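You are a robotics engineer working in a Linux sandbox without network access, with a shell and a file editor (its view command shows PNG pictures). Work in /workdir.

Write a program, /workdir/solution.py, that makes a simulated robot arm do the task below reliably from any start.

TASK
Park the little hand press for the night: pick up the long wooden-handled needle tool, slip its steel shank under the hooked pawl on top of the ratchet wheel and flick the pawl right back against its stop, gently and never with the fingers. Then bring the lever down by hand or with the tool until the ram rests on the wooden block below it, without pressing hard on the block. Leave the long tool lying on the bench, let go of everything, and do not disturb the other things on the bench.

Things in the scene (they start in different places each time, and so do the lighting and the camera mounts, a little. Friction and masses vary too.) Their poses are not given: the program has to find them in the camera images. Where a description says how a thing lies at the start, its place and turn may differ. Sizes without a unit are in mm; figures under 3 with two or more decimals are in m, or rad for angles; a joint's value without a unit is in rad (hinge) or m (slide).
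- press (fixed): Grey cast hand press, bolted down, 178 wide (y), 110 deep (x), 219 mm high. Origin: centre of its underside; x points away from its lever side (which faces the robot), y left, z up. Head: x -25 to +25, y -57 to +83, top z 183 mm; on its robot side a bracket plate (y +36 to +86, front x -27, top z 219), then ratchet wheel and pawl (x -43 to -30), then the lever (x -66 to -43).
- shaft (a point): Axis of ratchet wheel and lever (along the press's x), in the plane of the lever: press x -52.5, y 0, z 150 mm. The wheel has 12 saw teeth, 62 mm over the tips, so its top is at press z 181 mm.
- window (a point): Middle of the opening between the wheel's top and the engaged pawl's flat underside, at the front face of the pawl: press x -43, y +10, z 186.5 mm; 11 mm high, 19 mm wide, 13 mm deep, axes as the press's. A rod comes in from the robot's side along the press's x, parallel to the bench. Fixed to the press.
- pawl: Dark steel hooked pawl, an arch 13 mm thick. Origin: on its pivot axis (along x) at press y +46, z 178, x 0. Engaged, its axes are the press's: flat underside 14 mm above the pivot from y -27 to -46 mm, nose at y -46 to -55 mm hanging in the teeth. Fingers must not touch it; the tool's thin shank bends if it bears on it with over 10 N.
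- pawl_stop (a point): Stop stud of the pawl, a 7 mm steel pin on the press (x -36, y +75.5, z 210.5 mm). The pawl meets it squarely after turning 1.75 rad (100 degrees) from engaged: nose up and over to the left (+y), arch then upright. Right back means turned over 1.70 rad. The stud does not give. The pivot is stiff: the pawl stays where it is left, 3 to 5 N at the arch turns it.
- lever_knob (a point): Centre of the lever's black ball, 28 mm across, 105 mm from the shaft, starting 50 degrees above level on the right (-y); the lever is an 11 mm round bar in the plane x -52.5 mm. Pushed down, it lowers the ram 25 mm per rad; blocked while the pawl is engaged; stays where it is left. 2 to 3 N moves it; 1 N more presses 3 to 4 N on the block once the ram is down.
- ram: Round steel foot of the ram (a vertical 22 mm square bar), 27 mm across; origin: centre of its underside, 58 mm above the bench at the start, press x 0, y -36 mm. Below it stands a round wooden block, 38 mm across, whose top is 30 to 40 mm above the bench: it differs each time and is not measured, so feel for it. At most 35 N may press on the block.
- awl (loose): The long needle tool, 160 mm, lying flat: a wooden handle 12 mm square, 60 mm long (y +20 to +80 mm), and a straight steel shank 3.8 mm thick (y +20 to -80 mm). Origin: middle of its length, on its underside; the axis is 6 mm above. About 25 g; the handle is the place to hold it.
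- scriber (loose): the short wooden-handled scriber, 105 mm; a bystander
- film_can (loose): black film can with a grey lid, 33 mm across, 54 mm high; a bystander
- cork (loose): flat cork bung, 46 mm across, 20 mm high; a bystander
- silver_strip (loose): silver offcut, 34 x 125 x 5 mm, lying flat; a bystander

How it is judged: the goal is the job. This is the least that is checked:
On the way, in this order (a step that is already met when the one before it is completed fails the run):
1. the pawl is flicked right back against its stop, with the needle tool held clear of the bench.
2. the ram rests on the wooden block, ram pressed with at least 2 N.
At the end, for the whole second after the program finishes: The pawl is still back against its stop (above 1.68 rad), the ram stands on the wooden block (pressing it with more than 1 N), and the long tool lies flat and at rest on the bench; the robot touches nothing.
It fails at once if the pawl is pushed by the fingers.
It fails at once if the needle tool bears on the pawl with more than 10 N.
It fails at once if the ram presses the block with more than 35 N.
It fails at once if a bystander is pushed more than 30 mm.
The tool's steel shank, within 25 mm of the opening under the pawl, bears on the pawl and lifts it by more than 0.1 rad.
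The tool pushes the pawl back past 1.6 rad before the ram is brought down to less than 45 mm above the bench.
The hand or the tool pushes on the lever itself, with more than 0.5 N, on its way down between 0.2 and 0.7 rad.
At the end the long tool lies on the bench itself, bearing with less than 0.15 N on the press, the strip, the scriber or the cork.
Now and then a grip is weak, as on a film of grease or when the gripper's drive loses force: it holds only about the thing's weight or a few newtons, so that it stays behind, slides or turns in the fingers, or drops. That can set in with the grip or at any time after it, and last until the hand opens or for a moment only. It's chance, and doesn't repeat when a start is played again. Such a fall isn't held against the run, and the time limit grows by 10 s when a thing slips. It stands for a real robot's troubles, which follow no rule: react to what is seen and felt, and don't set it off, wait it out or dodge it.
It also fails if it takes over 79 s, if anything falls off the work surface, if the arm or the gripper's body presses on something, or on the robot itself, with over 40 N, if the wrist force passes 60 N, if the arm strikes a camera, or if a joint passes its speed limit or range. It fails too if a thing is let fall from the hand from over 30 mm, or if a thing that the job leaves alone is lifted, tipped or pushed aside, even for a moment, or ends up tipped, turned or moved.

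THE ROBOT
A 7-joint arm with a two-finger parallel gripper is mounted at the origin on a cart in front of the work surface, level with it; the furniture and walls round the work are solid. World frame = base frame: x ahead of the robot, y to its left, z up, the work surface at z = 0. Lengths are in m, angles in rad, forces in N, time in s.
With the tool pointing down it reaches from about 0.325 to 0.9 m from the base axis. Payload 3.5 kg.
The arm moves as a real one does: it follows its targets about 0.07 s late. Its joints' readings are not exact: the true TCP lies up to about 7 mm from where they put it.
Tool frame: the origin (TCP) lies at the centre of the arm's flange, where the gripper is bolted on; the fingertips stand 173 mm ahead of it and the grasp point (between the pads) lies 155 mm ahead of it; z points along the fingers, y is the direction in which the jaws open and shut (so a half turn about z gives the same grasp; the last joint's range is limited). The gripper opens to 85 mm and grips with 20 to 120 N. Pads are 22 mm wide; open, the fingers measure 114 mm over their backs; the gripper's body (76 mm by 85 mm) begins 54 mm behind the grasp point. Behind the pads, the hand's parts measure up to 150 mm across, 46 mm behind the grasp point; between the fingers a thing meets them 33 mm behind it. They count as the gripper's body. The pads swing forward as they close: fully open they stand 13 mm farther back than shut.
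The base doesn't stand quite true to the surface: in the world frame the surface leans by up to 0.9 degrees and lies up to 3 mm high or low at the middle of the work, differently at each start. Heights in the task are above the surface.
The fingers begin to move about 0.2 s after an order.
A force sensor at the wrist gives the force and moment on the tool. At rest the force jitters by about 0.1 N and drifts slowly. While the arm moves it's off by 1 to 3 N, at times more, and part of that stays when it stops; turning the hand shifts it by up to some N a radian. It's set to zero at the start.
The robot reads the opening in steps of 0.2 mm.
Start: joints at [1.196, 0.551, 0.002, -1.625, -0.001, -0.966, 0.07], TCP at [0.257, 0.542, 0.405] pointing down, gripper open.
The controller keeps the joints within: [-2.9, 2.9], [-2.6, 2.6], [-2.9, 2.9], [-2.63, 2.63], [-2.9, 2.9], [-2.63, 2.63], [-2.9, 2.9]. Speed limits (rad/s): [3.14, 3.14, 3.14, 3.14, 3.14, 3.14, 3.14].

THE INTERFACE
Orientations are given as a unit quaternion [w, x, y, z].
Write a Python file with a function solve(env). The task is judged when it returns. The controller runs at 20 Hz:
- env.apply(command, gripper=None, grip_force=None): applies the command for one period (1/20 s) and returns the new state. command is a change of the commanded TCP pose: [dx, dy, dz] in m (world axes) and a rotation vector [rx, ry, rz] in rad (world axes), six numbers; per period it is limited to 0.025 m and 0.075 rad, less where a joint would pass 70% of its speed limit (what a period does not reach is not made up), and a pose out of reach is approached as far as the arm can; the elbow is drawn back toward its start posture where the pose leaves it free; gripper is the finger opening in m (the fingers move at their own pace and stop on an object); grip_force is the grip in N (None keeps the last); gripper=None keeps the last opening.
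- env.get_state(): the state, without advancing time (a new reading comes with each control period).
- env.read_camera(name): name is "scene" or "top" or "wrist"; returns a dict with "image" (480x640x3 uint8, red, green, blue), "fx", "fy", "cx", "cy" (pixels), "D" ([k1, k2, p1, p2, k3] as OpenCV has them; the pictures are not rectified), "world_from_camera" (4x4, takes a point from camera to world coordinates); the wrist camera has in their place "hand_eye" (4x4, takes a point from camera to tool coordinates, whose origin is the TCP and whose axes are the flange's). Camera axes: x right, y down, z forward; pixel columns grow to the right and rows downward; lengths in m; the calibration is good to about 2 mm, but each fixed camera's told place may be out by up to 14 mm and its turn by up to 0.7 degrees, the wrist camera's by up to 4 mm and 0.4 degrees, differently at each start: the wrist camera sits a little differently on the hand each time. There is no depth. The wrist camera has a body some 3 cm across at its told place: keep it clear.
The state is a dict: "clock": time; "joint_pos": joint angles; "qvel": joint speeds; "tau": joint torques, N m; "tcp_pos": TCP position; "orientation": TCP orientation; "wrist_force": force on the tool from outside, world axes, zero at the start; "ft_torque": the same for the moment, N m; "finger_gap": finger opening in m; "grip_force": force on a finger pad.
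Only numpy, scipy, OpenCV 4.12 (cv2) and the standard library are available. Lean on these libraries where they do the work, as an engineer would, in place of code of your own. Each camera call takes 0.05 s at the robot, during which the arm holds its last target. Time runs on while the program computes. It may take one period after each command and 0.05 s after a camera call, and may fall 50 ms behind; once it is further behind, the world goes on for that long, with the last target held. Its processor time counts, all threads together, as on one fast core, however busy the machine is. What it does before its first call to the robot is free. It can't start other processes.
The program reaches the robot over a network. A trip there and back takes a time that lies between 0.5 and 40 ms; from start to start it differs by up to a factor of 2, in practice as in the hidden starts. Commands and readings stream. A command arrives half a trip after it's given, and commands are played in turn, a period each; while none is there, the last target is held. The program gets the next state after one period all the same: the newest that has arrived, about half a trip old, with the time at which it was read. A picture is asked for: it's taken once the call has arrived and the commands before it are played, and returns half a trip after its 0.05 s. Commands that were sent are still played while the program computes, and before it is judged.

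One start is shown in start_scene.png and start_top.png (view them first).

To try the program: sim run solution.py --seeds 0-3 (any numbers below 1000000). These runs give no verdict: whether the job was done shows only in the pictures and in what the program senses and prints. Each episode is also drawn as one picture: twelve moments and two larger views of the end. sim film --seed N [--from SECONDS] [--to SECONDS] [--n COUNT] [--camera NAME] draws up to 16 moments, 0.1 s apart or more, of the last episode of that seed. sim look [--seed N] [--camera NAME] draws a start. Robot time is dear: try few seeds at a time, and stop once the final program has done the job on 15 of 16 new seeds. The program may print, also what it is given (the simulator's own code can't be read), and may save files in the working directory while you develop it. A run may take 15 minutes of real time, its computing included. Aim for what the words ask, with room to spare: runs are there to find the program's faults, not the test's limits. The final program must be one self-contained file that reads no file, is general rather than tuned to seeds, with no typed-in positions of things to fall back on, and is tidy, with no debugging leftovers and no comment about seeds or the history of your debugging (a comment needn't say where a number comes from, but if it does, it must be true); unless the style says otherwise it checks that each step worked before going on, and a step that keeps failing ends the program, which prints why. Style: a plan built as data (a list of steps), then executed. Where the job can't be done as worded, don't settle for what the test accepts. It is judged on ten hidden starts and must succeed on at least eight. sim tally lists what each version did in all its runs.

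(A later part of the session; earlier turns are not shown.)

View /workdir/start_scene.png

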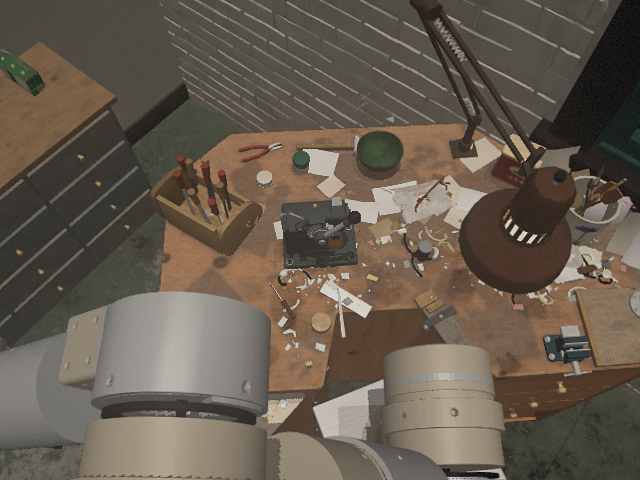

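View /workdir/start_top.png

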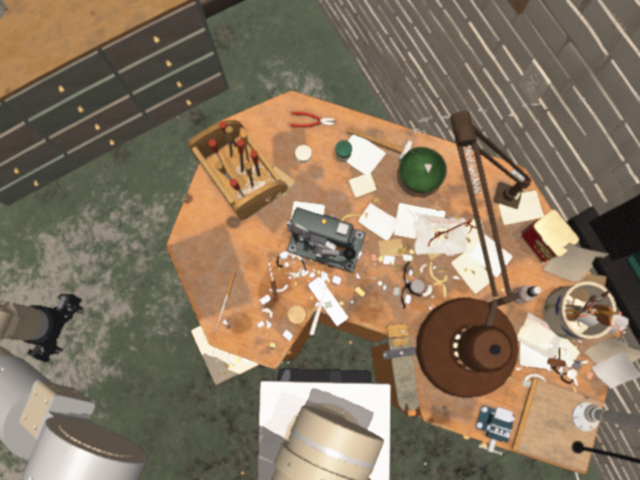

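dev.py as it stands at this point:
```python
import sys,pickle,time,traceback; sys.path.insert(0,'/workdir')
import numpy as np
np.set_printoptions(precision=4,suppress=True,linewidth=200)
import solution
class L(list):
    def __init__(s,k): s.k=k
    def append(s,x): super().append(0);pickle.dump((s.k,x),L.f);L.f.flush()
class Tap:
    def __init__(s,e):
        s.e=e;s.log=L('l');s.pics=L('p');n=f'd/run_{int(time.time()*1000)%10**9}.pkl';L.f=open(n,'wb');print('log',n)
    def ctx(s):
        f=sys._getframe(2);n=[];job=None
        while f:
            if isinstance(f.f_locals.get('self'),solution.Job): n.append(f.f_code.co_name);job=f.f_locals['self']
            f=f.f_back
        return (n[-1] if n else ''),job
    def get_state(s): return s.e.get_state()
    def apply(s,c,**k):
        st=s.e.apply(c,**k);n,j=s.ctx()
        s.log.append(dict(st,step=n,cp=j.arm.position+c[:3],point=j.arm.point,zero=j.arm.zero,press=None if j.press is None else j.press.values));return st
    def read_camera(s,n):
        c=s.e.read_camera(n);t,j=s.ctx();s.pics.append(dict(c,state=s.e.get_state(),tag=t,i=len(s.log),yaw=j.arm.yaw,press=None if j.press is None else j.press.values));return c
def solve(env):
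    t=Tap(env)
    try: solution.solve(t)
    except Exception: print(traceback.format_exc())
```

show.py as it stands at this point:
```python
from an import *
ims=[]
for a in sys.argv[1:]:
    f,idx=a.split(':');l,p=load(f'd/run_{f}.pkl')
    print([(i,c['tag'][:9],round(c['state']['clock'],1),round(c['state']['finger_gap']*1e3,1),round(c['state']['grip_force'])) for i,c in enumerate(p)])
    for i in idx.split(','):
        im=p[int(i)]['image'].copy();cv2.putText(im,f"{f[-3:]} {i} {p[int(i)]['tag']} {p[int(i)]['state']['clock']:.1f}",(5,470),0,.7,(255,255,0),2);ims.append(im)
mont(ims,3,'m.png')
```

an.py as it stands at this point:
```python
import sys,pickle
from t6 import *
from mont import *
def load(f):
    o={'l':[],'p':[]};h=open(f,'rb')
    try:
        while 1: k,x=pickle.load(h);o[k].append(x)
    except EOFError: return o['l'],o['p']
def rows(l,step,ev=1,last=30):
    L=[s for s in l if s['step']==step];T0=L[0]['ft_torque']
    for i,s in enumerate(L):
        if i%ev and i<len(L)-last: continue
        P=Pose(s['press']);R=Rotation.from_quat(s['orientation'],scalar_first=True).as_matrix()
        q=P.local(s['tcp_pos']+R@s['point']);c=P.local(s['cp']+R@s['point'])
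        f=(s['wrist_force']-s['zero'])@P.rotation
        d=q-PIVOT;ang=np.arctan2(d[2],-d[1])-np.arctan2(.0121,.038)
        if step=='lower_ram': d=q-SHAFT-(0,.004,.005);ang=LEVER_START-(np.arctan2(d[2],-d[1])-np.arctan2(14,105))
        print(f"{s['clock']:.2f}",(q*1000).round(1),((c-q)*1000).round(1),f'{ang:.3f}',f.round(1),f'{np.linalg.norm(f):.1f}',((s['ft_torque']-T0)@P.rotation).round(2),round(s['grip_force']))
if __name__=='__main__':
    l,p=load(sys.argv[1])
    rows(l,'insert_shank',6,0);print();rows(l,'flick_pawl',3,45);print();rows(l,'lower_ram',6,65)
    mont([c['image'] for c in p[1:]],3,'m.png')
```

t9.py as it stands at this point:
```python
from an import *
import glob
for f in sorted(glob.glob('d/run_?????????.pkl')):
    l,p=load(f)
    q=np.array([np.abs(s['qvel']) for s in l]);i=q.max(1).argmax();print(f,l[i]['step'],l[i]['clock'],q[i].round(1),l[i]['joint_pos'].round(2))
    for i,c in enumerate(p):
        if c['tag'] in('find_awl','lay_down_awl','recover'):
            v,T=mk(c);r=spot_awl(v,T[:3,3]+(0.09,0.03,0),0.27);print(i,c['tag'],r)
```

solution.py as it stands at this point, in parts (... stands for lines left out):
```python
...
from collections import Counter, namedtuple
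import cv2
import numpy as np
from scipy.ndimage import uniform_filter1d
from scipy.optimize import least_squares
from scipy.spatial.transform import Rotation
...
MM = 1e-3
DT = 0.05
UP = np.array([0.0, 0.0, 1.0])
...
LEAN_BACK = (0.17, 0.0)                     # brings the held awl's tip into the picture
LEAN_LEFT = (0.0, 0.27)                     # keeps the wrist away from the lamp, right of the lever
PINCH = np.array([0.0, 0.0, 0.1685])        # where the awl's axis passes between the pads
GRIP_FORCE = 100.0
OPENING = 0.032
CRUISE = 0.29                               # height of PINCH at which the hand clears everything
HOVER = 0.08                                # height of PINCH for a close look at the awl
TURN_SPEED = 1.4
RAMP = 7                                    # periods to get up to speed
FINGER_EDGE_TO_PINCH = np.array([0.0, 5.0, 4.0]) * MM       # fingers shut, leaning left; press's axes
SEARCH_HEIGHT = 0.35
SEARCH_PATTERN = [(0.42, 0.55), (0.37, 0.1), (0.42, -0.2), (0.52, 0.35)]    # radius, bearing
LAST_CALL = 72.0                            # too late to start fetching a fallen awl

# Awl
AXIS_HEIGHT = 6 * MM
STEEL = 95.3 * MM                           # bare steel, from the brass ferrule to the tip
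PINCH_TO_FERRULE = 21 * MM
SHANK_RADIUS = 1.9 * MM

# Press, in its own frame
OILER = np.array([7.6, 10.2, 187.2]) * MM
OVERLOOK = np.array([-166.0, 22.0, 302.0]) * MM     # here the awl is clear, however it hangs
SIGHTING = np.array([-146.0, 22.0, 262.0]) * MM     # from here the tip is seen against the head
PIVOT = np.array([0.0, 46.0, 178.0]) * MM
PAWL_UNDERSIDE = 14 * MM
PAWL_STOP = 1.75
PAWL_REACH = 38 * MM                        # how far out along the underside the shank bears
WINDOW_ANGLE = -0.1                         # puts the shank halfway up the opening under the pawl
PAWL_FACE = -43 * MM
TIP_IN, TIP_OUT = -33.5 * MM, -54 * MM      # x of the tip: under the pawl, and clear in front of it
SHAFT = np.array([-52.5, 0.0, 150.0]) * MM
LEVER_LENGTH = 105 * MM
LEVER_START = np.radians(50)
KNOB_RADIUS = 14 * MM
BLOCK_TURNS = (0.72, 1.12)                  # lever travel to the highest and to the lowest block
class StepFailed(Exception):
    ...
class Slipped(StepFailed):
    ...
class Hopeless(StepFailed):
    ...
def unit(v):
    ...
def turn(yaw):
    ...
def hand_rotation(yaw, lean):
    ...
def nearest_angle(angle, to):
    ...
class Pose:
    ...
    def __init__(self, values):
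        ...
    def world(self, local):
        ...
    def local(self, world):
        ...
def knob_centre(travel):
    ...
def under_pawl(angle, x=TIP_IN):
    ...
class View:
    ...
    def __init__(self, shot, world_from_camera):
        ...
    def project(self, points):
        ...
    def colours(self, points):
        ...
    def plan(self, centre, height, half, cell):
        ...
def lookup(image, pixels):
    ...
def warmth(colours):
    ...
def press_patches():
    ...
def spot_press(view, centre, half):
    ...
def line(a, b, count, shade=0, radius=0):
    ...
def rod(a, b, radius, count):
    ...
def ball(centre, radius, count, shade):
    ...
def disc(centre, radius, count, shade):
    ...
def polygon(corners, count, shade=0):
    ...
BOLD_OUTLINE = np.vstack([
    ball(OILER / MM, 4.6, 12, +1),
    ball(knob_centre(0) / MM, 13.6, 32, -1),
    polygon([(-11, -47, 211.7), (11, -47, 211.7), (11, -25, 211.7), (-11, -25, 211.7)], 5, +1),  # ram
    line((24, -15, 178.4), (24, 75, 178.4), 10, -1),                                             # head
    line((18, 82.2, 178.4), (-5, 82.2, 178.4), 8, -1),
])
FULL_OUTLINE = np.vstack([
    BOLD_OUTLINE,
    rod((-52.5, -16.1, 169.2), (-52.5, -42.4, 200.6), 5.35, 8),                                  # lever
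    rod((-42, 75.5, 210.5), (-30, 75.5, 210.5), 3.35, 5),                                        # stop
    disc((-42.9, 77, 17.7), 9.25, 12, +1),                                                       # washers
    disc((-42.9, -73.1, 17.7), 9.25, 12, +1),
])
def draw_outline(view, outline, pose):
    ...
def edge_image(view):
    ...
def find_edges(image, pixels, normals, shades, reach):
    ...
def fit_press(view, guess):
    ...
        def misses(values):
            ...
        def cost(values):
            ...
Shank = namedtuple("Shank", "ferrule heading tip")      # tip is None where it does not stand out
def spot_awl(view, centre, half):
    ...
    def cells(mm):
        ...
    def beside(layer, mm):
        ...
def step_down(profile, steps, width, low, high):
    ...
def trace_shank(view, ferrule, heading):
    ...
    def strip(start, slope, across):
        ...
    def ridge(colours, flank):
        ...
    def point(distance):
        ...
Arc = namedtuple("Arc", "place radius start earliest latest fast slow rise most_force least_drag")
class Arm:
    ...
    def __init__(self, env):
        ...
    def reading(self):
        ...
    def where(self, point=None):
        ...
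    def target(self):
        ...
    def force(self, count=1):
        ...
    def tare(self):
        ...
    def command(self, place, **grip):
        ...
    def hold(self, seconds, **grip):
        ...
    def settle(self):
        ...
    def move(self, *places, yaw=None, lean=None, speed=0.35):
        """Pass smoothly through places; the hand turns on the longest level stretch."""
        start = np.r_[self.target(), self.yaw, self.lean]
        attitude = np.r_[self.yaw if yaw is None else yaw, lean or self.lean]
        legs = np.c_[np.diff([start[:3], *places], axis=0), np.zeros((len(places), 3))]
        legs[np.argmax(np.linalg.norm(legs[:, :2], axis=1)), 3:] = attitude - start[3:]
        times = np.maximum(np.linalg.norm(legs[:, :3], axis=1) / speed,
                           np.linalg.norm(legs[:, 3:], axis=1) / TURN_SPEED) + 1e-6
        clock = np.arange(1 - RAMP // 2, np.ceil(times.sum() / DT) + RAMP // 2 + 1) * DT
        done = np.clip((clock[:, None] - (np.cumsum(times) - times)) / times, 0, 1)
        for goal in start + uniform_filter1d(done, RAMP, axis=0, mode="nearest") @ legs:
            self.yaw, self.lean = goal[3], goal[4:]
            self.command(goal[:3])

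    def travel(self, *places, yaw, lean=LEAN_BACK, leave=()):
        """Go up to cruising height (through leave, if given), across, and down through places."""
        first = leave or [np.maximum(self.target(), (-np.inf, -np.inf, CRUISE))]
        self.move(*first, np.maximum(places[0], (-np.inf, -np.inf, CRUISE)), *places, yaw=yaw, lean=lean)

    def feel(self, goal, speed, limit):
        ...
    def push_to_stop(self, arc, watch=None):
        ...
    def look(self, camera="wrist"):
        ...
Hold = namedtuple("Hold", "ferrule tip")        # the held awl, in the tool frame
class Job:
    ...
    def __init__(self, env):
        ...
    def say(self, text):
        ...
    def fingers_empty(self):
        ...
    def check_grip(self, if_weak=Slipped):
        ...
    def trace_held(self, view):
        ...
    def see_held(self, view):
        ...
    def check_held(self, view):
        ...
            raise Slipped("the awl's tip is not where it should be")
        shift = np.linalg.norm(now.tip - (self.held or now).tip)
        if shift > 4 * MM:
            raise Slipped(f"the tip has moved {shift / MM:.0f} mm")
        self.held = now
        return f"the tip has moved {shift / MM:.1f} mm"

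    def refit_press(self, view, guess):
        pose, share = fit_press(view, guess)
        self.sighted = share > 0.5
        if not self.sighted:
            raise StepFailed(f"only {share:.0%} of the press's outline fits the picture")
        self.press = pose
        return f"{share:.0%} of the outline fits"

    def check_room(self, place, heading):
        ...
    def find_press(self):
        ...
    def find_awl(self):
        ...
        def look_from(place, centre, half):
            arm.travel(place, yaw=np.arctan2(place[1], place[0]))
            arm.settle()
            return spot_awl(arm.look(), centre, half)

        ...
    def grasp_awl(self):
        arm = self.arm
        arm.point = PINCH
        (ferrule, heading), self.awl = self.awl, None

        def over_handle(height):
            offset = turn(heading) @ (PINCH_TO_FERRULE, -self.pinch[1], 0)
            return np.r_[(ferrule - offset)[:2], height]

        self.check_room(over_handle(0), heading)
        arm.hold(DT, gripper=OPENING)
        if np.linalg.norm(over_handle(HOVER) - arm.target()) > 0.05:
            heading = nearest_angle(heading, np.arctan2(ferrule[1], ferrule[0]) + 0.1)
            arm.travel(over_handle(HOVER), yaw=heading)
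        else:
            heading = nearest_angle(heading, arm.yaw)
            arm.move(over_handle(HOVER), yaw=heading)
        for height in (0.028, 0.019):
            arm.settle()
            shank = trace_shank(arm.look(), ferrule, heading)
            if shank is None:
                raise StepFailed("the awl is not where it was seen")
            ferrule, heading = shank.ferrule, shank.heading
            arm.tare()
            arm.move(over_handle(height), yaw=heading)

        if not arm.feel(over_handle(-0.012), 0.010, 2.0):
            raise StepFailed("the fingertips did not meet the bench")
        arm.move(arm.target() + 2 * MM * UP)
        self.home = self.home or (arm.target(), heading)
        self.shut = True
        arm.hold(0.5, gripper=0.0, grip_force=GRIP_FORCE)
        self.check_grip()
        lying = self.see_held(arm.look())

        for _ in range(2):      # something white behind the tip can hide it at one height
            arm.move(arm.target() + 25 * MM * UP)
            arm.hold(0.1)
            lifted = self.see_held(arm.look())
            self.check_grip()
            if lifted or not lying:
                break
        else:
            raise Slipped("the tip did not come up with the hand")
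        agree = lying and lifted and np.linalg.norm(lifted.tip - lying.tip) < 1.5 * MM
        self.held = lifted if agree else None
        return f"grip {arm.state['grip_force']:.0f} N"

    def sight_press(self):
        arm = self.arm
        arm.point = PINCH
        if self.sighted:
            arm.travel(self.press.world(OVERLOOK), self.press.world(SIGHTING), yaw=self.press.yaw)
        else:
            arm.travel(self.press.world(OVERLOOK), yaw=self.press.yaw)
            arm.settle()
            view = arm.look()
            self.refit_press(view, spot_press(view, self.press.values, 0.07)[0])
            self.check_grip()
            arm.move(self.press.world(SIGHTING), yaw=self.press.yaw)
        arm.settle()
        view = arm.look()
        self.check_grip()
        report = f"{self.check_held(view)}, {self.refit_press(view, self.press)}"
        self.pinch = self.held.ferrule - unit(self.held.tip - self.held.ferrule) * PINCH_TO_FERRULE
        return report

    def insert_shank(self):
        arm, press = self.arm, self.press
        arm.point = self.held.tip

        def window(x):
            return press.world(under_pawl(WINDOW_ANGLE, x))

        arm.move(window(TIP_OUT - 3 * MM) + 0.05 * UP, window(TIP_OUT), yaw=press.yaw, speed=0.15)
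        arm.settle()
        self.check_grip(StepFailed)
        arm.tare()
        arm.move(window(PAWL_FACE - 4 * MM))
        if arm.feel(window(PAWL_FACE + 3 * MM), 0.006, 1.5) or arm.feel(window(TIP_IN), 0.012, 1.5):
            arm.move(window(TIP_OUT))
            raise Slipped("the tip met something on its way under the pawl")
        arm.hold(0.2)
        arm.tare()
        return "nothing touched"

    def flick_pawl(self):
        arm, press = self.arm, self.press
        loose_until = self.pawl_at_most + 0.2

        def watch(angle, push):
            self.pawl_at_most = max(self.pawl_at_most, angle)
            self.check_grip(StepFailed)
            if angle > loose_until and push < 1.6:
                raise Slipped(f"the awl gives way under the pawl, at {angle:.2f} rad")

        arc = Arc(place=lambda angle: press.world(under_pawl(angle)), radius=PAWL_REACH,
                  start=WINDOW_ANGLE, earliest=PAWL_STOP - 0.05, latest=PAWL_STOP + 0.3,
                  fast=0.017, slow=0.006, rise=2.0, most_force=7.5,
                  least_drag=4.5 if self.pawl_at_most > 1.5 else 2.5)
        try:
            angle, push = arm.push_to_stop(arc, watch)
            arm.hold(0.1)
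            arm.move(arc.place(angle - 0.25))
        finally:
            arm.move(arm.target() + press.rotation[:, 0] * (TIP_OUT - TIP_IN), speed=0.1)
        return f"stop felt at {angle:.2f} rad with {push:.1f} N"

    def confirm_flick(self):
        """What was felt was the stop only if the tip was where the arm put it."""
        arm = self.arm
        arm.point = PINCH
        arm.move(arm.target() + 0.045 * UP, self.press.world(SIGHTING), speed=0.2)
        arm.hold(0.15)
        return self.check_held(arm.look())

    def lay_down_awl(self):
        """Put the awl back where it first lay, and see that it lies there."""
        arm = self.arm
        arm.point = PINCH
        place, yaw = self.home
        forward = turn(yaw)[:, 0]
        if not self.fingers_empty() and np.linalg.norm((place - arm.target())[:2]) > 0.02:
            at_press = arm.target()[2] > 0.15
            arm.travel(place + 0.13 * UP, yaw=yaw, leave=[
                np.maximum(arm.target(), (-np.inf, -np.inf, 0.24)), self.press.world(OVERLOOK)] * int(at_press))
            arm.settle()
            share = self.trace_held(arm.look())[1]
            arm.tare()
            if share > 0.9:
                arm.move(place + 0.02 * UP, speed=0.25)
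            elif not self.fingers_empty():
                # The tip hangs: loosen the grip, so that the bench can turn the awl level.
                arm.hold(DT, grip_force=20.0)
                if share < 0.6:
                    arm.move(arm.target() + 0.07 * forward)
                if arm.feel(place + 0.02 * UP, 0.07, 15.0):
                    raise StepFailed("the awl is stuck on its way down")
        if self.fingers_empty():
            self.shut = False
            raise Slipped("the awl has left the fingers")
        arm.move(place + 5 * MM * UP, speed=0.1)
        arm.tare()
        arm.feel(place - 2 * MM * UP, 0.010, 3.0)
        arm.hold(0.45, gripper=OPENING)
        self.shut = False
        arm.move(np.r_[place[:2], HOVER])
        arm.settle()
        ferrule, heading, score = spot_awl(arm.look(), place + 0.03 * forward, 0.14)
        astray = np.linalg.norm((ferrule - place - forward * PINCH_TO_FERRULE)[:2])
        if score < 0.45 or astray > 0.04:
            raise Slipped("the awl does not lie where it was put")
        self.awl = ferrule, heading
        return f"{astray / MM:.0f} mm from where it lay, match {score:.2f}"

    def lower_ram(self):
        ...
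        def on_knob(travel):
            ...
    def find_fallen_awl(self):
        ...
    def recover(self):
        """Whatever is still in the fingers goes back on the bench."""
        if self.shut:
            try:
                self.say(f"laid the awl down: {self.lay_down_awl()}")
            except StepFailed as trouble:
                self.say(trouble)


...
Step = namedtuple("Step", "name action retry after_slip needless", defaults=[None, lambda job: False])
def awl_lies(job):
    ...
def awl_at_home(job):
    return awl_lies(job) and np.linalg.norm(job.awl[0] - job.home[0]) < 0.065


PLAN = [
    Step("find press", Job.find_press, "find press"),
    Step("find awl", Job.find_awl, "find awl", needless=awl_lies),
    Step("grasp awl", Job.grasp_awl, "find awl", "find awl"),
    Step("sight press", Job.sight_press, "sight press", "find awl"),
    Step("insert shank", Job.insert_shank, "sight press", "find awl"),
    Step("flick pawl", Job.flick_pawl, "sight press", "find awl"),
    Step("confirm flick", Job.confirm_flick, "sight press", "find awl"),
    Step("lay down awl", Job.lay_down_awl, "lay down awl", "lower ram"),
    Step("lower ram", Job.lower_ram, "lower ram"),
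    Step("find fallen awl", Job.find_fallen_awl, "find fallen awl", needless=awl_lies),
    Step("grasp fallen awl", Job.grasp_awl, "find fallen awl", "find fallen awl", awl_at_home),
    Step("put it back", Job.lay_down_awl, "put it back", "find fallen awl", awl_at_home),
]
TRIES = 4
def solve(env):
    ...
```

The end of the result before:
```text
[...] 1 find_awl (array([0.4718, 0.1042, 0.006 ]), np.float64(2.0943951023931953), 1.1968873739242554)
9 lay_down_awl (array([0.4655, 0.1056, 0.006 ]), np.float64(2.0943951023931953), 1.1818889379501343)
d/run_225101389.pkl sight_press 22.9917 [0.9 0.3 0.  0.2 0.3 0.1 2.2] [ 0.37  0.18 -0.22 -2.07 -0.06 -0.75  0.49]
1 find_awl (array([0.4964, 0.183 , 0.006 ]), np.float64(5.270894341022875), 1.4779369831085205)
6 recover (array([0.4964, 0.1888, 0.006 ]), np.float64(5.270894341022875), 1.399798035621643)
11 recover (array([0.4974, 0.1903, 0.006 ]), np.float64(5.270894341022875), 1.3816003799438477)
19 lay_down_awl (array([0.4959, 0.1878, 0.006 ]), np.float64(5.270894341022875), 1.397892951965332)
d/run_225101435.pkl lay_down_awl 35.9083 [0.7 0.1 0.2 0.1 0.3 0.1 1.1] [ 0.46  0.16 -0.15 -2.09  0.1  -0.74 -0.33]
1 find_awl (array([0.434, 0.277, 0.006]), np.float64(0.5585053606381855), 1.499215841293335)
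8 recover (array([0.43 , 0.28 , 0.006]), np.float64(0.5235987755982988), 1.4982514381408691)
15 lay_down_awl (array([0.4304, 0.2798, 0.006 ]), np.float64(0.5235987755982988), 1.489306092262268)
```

```bash
cd /workdir; python3 - <<'E'
s=open('solution.py').read()
def R(a,b):
    global s
    assert s.count(a)==1,(s.count(a),a)
    s=s.replace(a,b)
def B(a,b,new):
    global s
    i=s.index(a);j=s.index(b,i) if b else len(s)
    s=s[:i]+new+s[j:]
R('95.3 * MM','95.0 * MM')
B("    def travel","    def feel",'''    def travel(self, *places, yaw, lean=LEAN_BACK, height=CRUISE):
        """Go up to a safe height, across, and down through places."""
        over = [np.r_[p[:2], max(p[2], height)] for p in (self.target(), places[0])]
        self.move(*over, *places, yaw=yaw, lean=lean)

''')
B("        times = np.maximum(np.linalg","        clock =",'''        swing = np.diff([np.arctan2(p[1], p[0]) for p in (start, *places)])
        times = 1e-6 + np.max([np.linalg.norm(legs[:, :3], axis=1) / speed,
                               np.linalg.norm(legs[:, 3:], axis=1) / TURN_SPEED,
                               abs(legs[:, 3] - swing) / LAST_JOINT_SPEED], 0)
''')
R("TURN_SPEED = 1.4\n","TURN_SPEED, LAST_JOINT_SPEED = 1.4, 1.7\n")
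R("def lay_down_awl(self):","def lay_down_awl(self, height=CRUISE):")
B("            at_press =","            arm.settle()",'''            arm.travel(place + 0.13 * UP, yaw=yaw, height=height)
''')
R("{self.lay_down_awl()}","{self.lay_down_awl(CRUISE + 0.08)}")
R('"""Whatever is still in the fingers goes back on the bench."""','"""Whatever is still in the fingers goes back on the bench, carried high in case it hangs."""')
open('solution.py','w').write(s)
E
sim run dev.py --seeds 25,7,19,15
```

```text
seed 25: ran (41.48 s, 0.26 s of it while the program computed)
  peaks (forces smoothed over 0.04 s; joint_speed as a share of its limit): {'wrist_N': 15.16, 'joint_speed': 0.54}
  printed:
    log d/run_225383824.pkl
      0.0 s  find press: match 0.95
      1.9 s  find awl: match 1.50
      9.4 s  grasp awl: grip 98 N
     13.7 s  sight press: the tip has moved 0.8 mm, 91% of the outline fits
     17.2 s  insert shank: nothing touched
     23.6 s  flick pawl: stop felt at 1.83 rad with 5.2 N
     24.6 s  confirm flick: the tip has moved 0.4 mm
     31.0 s  lay down awl: 5 mm from where it lay, match 1.50
     40.2 s  lower ram: block felt after 0.74 rad with 7.6 N on the knob
     40.2 s  the press is parked
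seed 7: ran (17.79 s, 0.25 s of it while the program computed)
  peaks (forces smoothed over 0.04 s; joint_speed as a share of its limit): {'wrist_N': 24.93, 'joint_speed': 0.62}
  printed:
    log d/run_225384181.pkl
      0.0 s  find press: match 0.94
      1.9 s  find awl: match 1.47
      7.4 s  grasp awl: grip 98 N
      9.3 s  sight press failed: only 27% of the press's outline fits the picture
     10.0 s  sight press failed: only 23% of the press's outline fits the picture
     10.7 s  sight press failed: only 27% of the press's outline fits the picture
     11.3 s  sight press failed: only 26% of the press's outline fits the picture
     16.4 s  laid the awl down: 4 mm from where it lay, match 1.50
     16.4 s  giving up at 'sight press': only 26% of the press's outline fits the picture
seed 19: ran (40.45 s, 0.28 s of it while the program computed)
  peaks (forces smoothed over 0.04 s; joint_speed as a share of its limit): {'wrist_N': 12.53, 'joint_speed': 0.67}
  printed:
    log d/run_225383867.pkl
      0.0 s  find press: match 0.93
      1.9 s  find awl: match 1.21
      8.2 s  grasp awl: grip 98 N
     11.8 s  sight press: the tip has moved 0.3 mm, 86% of the outline fits
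     15.3 s  insert shank: nothing touched
     21.7 s  flick pawl: stop felt at 1.84 rad with 5.1 N
     22.7 s  confirm flick: the tip has moved 0.1 mm
     28.4 s  lay down awl: 4 mm from where it lay, match 1.08
     39.1 s  lower ram: block felt after 0.85 rad with 6.8 N on the knob
     39.1 s  the press is parked
seed 15: ran (24.69 s, 0.3 s of it while the program computed)
  peaks (forces smoothed over 0.04 s; joint_speed as a share of its limit): {'wrist_N': 16.5, 'joint_speed': 0.57}
  printed:
    log d/run_225384317.pkl
      0.0 s  find press: match 0.91
      1.9 s  find awl: match 1.50
      9.6 s  grasp awl: grip 98 N
     13.8 s  sight press failed: only 18% of the press's outline fits the picture
     14.5 s  sight press failed: only 18% of the press's outline fits the picture
     15.2 s  sight press failed: only 20% of the press's outline fits the picture
     15.9 s  sight press failed: only 19% of the press's outline fits the picture
     23.3 s  laid the awl down: 5 mm from where it lay, match 1.50
     23.3 s  giving up at 'sight press': only 19% of the press's outline fits the picture
seed 7 drawn, picture: /workdir/pics/film_16_7.png
seed 15 drawn, picture: /workdir/pics/film_16_15.png
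seed 19 drawn, picture: /workdir/pics/film_16_19.png
seed 25 drawn, picture: /workdir/pics/film_16_25.png
4 run
```

```bash
cd /workdir; python3 show.py 225384181:0,6,7 225384317:0,6,7 225383824:6,7 225383867:6 >/dev/null; python3 -c "
from an import *
for f in ('225384181','225384317'):
  l,p=load(f'd/run_{f}.pkl');c=p[6];v,_=mk(c);g,s=spot_press(v,c['press'],.07);print(c['press'],g.values,s,fit_press(v,g)[1],fit_press(v,Pose(c['press']))[1])
l,p=load('d/run_225384181.pkl')
print([(s['step'],s['clock'],s['wrist_force'].round()) for s in l if np.linalg.norm(s['wrist_force'])>10])"
```

View /workdir/m.png

```text
[ 0.5731  0.025   0.     -0.1396  0.      0.    ] [ 0.5212 -0.0337  0.     -0.5585  0.      0.    ] 0.6940679095706556 0.26515151515151514 0.8106060606060606
[ 0.5265 -0.0694  0.     -0.4887  0.      0.    ] [ 0.4439 -0.024   0.     -1.0472  0.      0.    ] 0.6422485437857862 0.18181818181818182 0.75
[('grasp_awl', 5.95, array([-4., -0., 15.])), ('grasp_awl', 6.0, array([-4.,  0., 17.])), ('grasp_awl', 6.05, array([-4., -0., 15.])), ('grasp_awl', 6.1, array([-3., -1., 11.])), ('recover', 15.1833, array([-6.,  1., 20.])), ('recover', 15.2333, array([-6.,  0., 21.])), ('recover', 15.2833, array([-6.,  0., 21.])), ('recover', 15.3333, array([-7.,  0., 23.])), ('recover', 15.3833, array([-7.,  0., 25.]))]
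```

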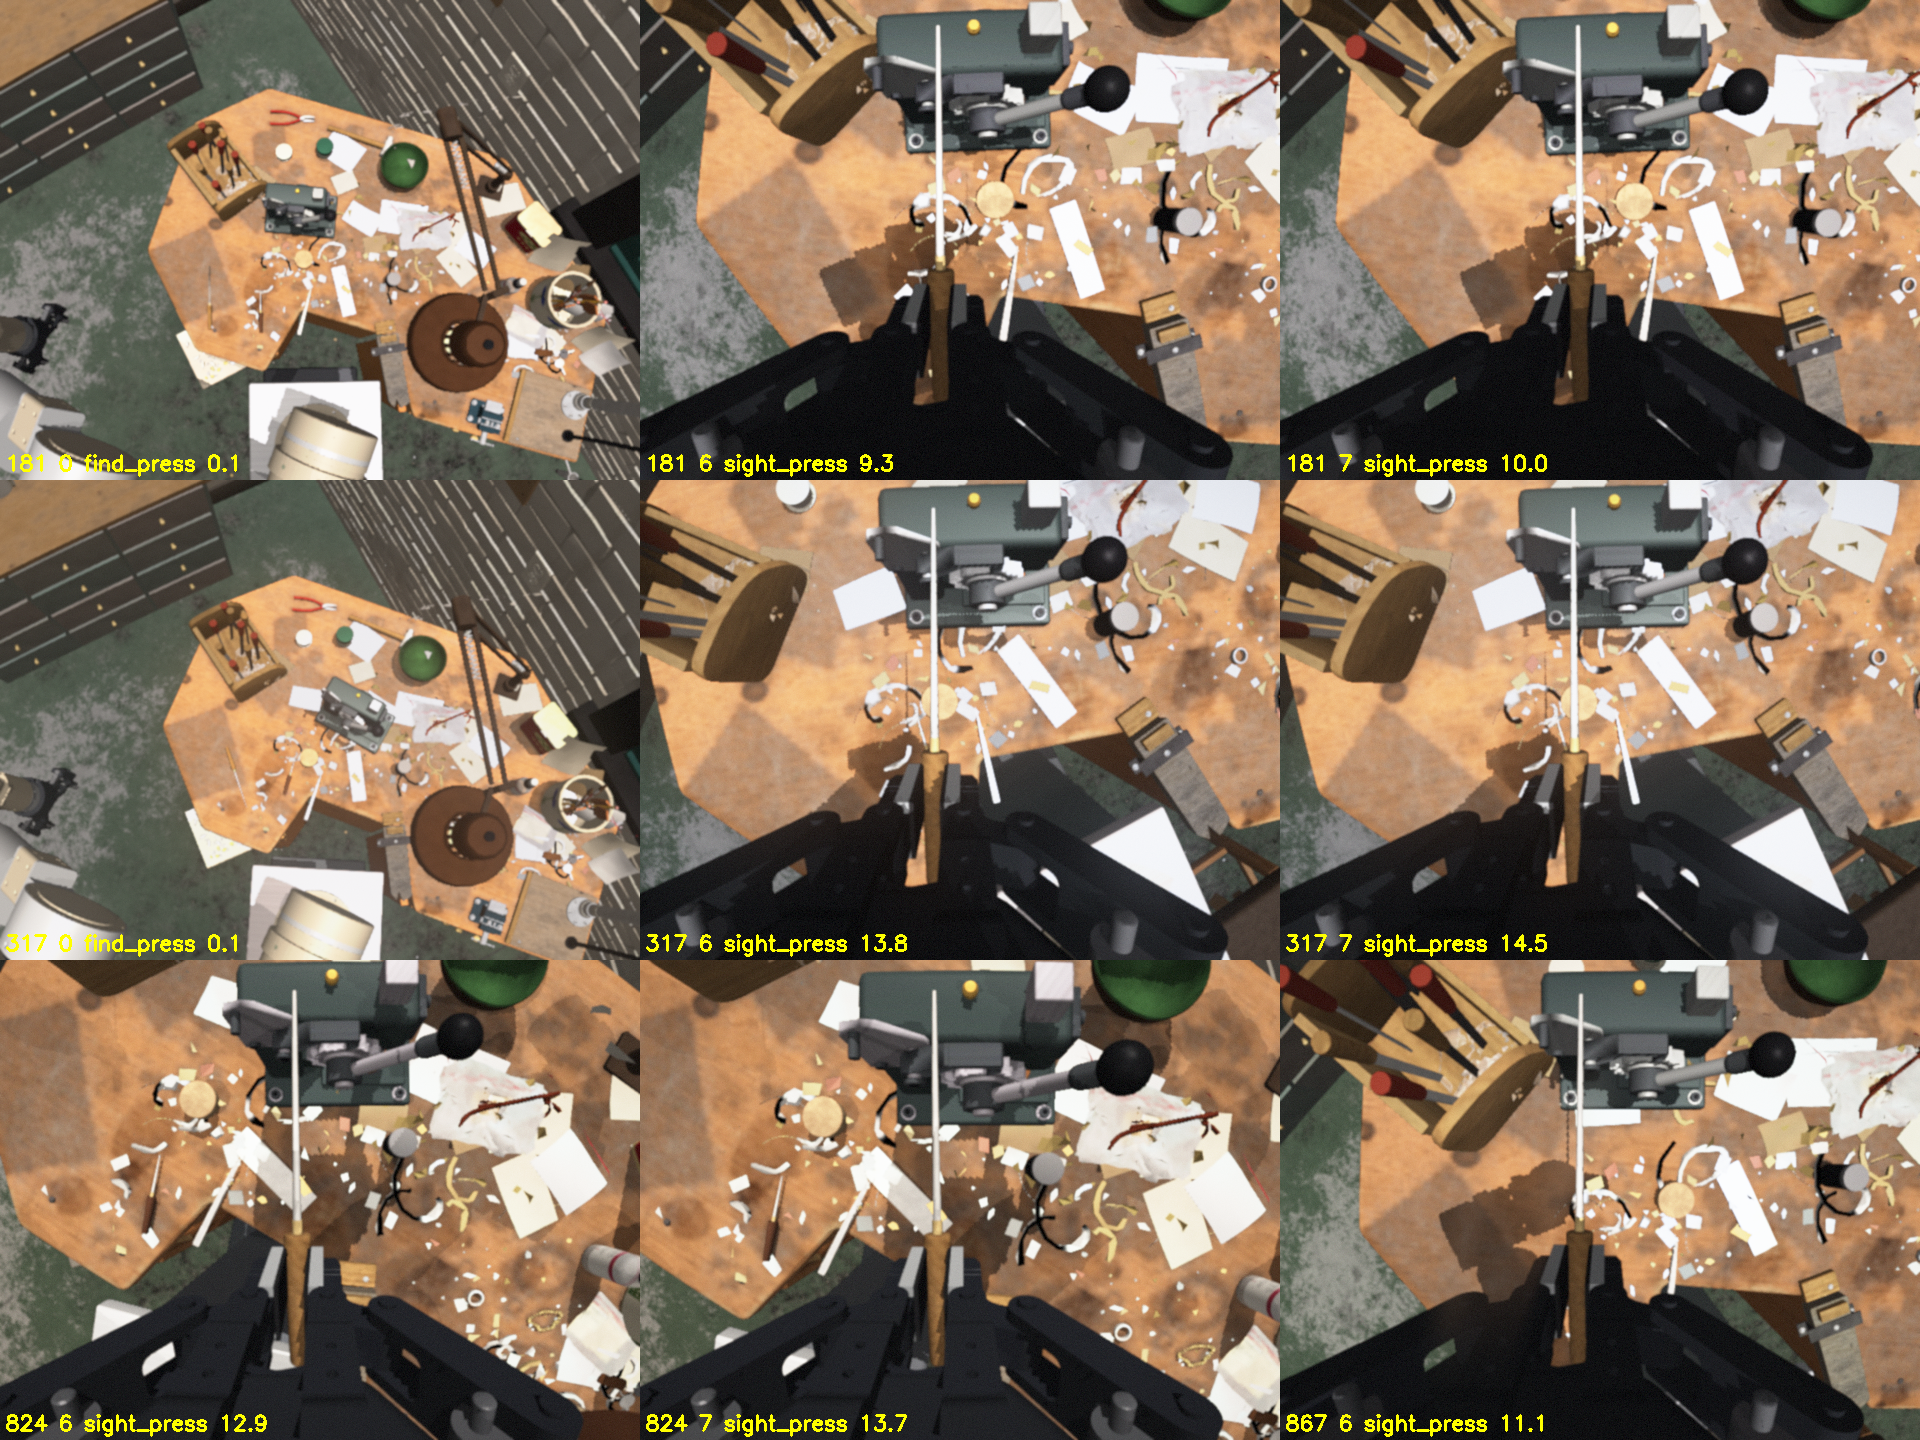

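```bash
cd /workdir; python3 - <<'E'
s=open('solution.py').read()
def R(a,b):
    global s
    assert s.count(a)==1,(s.count(a),a)
    s=s.replace(a,b)
R('[-166.0, 22.0, 302.0]','[-148.0, 22.0, 320.0]')
R('[-146.0, 22.0, 262.0]','[-145.0, 22.0, 262.0]')
R('''    def refit_press(self, view, guess):
        pose, share = fit_press(view, guess)
''','''    def refit_press(self, view, *guesses):
        pose, share = max((fit_press(view, guess) for guess in guesses), key=lambda fit: fit[1])
''')
R('spot_press(view, self.press.values, 0.07)[0])','self.press, spot_press(view, self.press.world(OILER), 0.045)[0])')
R('''        arm.feel(place - 2 * MM * UP, 0.010, 3.0)
''','''        if arm.feel(place - 2 * MM * UP, 0.010, 2.0):
            arm.command(arm.target() + 1 * MM * UP)
''')
open('solution.py','w').write(s)
E
sim run dev.py --seeds 7,15,4,11
```

```text
seed 7: ran (42.25 s, 0.31 s of it while the program computed)
  peaks (forces smoothed over 0.04 s; joint_speed as a share of its limit): {'wrist_N': 18.68, 'joint_speed': 0.62}
  printed:
    log d/run_225454884.pkl
      0.0 s  find press: match 0.94
      1.9 s  find awl: match 1.47
      7.4 s  grasp awl: grip 98 N
     10.2 s  sight press: the tip has moved 0.2 mm, 85% of the outline fits
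     13.7 s  insert shank: nothing touched
     20.1 s  flick pawl: stop felt at 1.84 rad with 4.8 N
     21.1 s  confirm flick: the tip has moved 0.2 mm
     26.0 s  lay down awl: 4 mm from where it lay, match 1.48
     40.9 s  lower ram: block felt after 1.11 rad with 6.0 N on the knob
     40.9 s  the press is parked
seed 15: ran (49.86 s, 0.38 s of it while the program computed)
  peaks (forces smoothed over 0.04 s; joint_speed as a share of its limit): {'wrist_N': 16.07, 'joint_speed': 0.57}
  printed:
    log d/run_225454933.pkl
      0.0 s  find press: match 0.91
      1.9 s  find awl: match 1.50
      9.6 s  grasp awl: grip 98 N
     14.8 s  sight press: the tip has moved 0.3 mm, 86% of the outline fits
     18.3 s  insert shank: nothing touched
     24.7 s  flick pawl: stop felt at 1.84 rad with 5.1 N
     25.6 s  confirm flick: the tip has moved 0.4 mm
     32.8 s  lay down awl: 7 mm from where it lay, match 1.50
     48.5 s  lower ram: block felt after 1.05 rad with 6.9 N on the knob
     48.5 s  the press is parked
seed 4: ran (39.17 s, 0.33 s of it while the program computed)
  peaks (forces smoothed over 0.04 s; joint_speed as a share of its limit): {'wrist_N': 12.12, 'joint_speed': 0.52}
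  printed:
    log d/run_225455386.pkl
      0.0 s  find press: match 0.94
      1.9 s  find awl: match 1.50
      8.8 s  grasp awl: grip 98 N
     12.0 s  sight press: the tip has moved 0.0 mm, 82% of the outline fits
     15.5 s  insert shank: nothing touched
     21.8 s  flick pawl: stop felt at 1.83 rad with 4.9 N
     22.8 s  confirm flick: the tip has moved 0.4 mm
     28.0 s  lay down awl: 4 mm from where it lay, match 1.50
     37.9 s  lower ram: block felt after 0.83 rad with 7.4 N on the knob
     37.9 s  the press is parked
seed 11: ran (39.7 s, 0.33 s of it while the program computed)
  peaks (forces smoothed over 0.04 s; joint_speed as a share of its limit): {'wrist_N': 9.92, 'joint_speed': 0.7}
  printed:
    log d/run_225455395.pkl
      0.0 s  find press: match 0.94
      1.9 s  find awl: match 1.50
      8.8 s  grasp awl: grip 98 N
     12.1 s  sight press: the tip has moved 0.2 mm, 90% of the outline fits
     15.6 s  insert shank: nothing touched
     22.1 s  flick pawl: stop felt at 1.86 rad with 4.8 N
     23.0 s  confirm flick: the tip has moved 0.5 mm
     28.4 s  lay down awl: 2 mm from where it lay, match 1.50
     38.4 s  lower ram: block felt after 0.84 rad with 7.6 N on the knob
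     38.4 s  the press is parked
seed 4 drawn, picture: /workdir/pics/film_20_4.png
seed 7 drawn, picture: /workdir/pics/film_20_7.png
seed 11 drawn, picture: /workdir/pics/film_20_11.png
seed 15 drawn, picture: /workdir/pics/film_20_15.png
4 run
```

```bash
cd /workdir; cat > audit.py <<'E'
from an import *
import glob
ims=[]
fs=sorted(glob.glob('d/run_?????????.pkl'))[-int(sys.argv[1]):]
for f in fs:
    l,p=load(f);o=f[-7:-4]+' '
    for step in('insert_shank','flick_pawl','lower_ram'):
        L=[s for s in l if s['step']==step]
        if not L: continue
        P=Pose(L[-1]['press']);q=np.array([P.local(s['tcp_pos']+Rotation.from_quat(s['orientation'],scalar_first=True).apply(s['point'])) for s in L])*1e3
        F=np.array([(s['wrist_force']-s['zero'])@P.rotation for s in L]);n=np.linalg.norm(F,axis=1)
        if step=='insert_shank': o+=f"ins {n[-40:].max():.1f} "
        if step=='flick_pawl': i=np.argmax(n>.8);o+=f"| touch z {q[i,2]:.1f} mid {n[:-45].max():.1f} peak {n.max():.1f} "
        if step=='lower_ram':
            a=np.arctan2(q[:,2]-154,-(q[:,1]-5))-np.arctan2(14,105);push=F[:,1]*np.sin(a)+F[:,2]*np.cos(a);k=len(L)-60+push[-60:].argmax()
            o+=f"| lever drag {np.median(push[k-25:k-5]):.1f} peak {push[k]:.1f} load {n[-100:].max():.1f} "
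    w=np.array([np.linalg.norm(s['wrist_force']) for s in l]);q=np.abs([s['joint_pos'] for s in l]).max(0)
    print(o,f"| wrist {w.max():.0f} in {l[w.argmax()]['step']} q4 {q[3]:.2f} q7 {q[6]:.2f} minq6 {min(-s['joint_pos'][5] for s in l):.2f}")
    for c in [c for c in p if c['tag']=='confirm_flick'][-1:]:
        v,_=mk(c);P,s=fit_press(v,Pose(c['press']));u=v.project(P.world([-.036,.07,.225]));x0,y0=int(u[0])-40,max(int(u[1])-35,0)
        im=cv2.resize(np.clip(v.image[y0:y0+80,x0:x0+96]*1.7,0,255).astype(np.uint8),None,fx=5,fy=5,interpolation=cv2.INTER_CUBIC)
        for a,col in((1.75,(255,0,0)),(1.68,(0,255,255))):
          for x in(-43,-36,-30):
            u=v.project(P.world(PIVOT+np.array([x,21.4*np.sin(a)-53.5*np.cos(a),21.4*np.cos(a)+53.5*np.sin(a)])*MM));cv2.circle(im,tuple(((u-(x0,y0)+.5)*5).astype(int).tolist()),2,col,-1)
        cv2.putText(im,f[-7:-4],(5,390),0,.7,(255,0,255),2);ims.append(im)
mont(ims,4,'m.png')
E
python3 audit.py 12
cat > inject.py <<'E'
import sys; sys.path.insert(0,'/workdir')
import dev, solution
def make(step,after,gap,n):
    class T(dev.Tap):
        c=0
        def apply(s,c,**k):
            if s.ctx()[0]==step or s.c>after:
                s.c+=1
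                if s.c==after+1: k['gripper']=gap;print('INJECT',s.e.get_state()['clock'])
                if s.c==after+1+n and s.ctx()[1].shut: k['gripper']=0.
            return super().apply(c,**k)
    def solve(env):
        solution.solve(T(env))
    return solve
E
echo "import sys; sys.path.insert(0,'/workdir')
from inject import make
solve=make('flick_pawl',30,0.016,3)" > i1.py; sim run i1.py --seeds 2
```

View /workdir/m.png

```text
129 ins 0.6 | touch z 191.2 mid 3.7 peak 5.8 | lever drag 3.6 peak 7.0 load 7.3  | wrist 15 in lay_down_awl q4 2.28 q7 2.70 minq6 0.35
256 ins 0.6 | touch z 191.1 mid 3.9 peak 5.4 | lever drag 3.0 peak 7.4 load 8.2  | wrist 18 in lay_down_awl q4 2.21 q7 2.15 minq6 0.41
389 ins 0.4 | touch z 191.4 mid 3.7 peak 5.5 | lever drag 3.4 peak 7.7 load 7.9  | wrist 17 in lay_down_awl q4 2.28 q7 1.63 minq6 0.35
435 ins 0.7 | touch z 191.1 mid 3.9 peak 5.2 | lever drag 2.8 peak 7.0 load 7.9  | wrist 21 in lay_down_awl q4 2.28 q7 0.93 minq6 0.02
824 ins 0.4 | touch z 190.4 mid 3.9 peak 5.7 | lever drag 2.9 peak 9.4 load 11.0  | wrist 16 in lay_down_awl q4 2.28 q7 2.69 minq6 0.48
867 ins 0.5 | touch z 191.4 mid 3.9 peak 6.0 | lever drag 3.6 peak 7.6 load 7.8  | wrist 14 in lay_down_awl q4 2.13 q7 1.96 minq6 0.29
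181  | wrist 26 in recover q4 2.32 q7 0.95 minq6 -0.08
317  | wrist 17 in recover q4 2.09 q7 2.89 minq6 0.48
884 ins 0.5 | touch z 191.4 mid 3.7 peak 5.5 | lever drag 2.5 peak 6.2 load 11.6  | wrist 24 in lay_down_awl q4 2.32 q7 0.94 minq6 -0.08
933 ins 0.3 | touch z 190.8 mid 4.0 peak 5.8 | lever drag 3.5 peak 8.1 load 8.2  | wrist 20 in lay_down_awl q4 2.29 q7 2.88 minq6 0.37
386 ins 0.5 | touch z 190.7 mid 3.8 peak 5.5 | lever drag 3.6 peak 8.0 load 8.2  | wrist 14 in lay_down_awl q4 2.29 q7 2.42 minq6 0.42
395 ins 0.4 | touch z 190.2 mid 3.6 peak 5.2 | lever drag 3.1 peak 8.3 load 9.6  | wrist 11 in grasp_awl q4 2.29 q7 1.59 minq6 0.27
seed 2: ran (50.07 s, 3.89 s of it while the program computed)
  peaks (forces smoothed over 0.04 s; joint_speed as a share of its limit): {'wrist_N': 7.61, 'joint_speed': 0.58}
  printed:
    log d/run_225537689.pkl
      0.0 s  find press: match 0.96
      1.9 s  find awl: match 1.35
      8.9 s  grasp awl: grip 98 N
     13.3 s  sight press: the tip has moved 0.4 mm, 92% of the outline fits
     16.7 s  insert shank: nothing touched
    INJECT 18.2333
     19.0 s  flick pawl failed: the grip has fallen to 0 N
     20.1 s  sight press failed: the fingers are empty
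     20.1 s  the awl has left the fingers
     26.4 s  find awl failed: no awl to be seen on the bench
     32.6 s  find awl failed: no awl to be seen on the bench
     40.4 s  find awl failed: no awl to be seen on the bench
     48.6 s  find awl failed: no awl to be seen on the bench
     48.6 s  giving up at 'find awl': no awl to be seen on the bench
seed 2 drawn, picture: /workdir/pics/film_21_2.png
1 run
```

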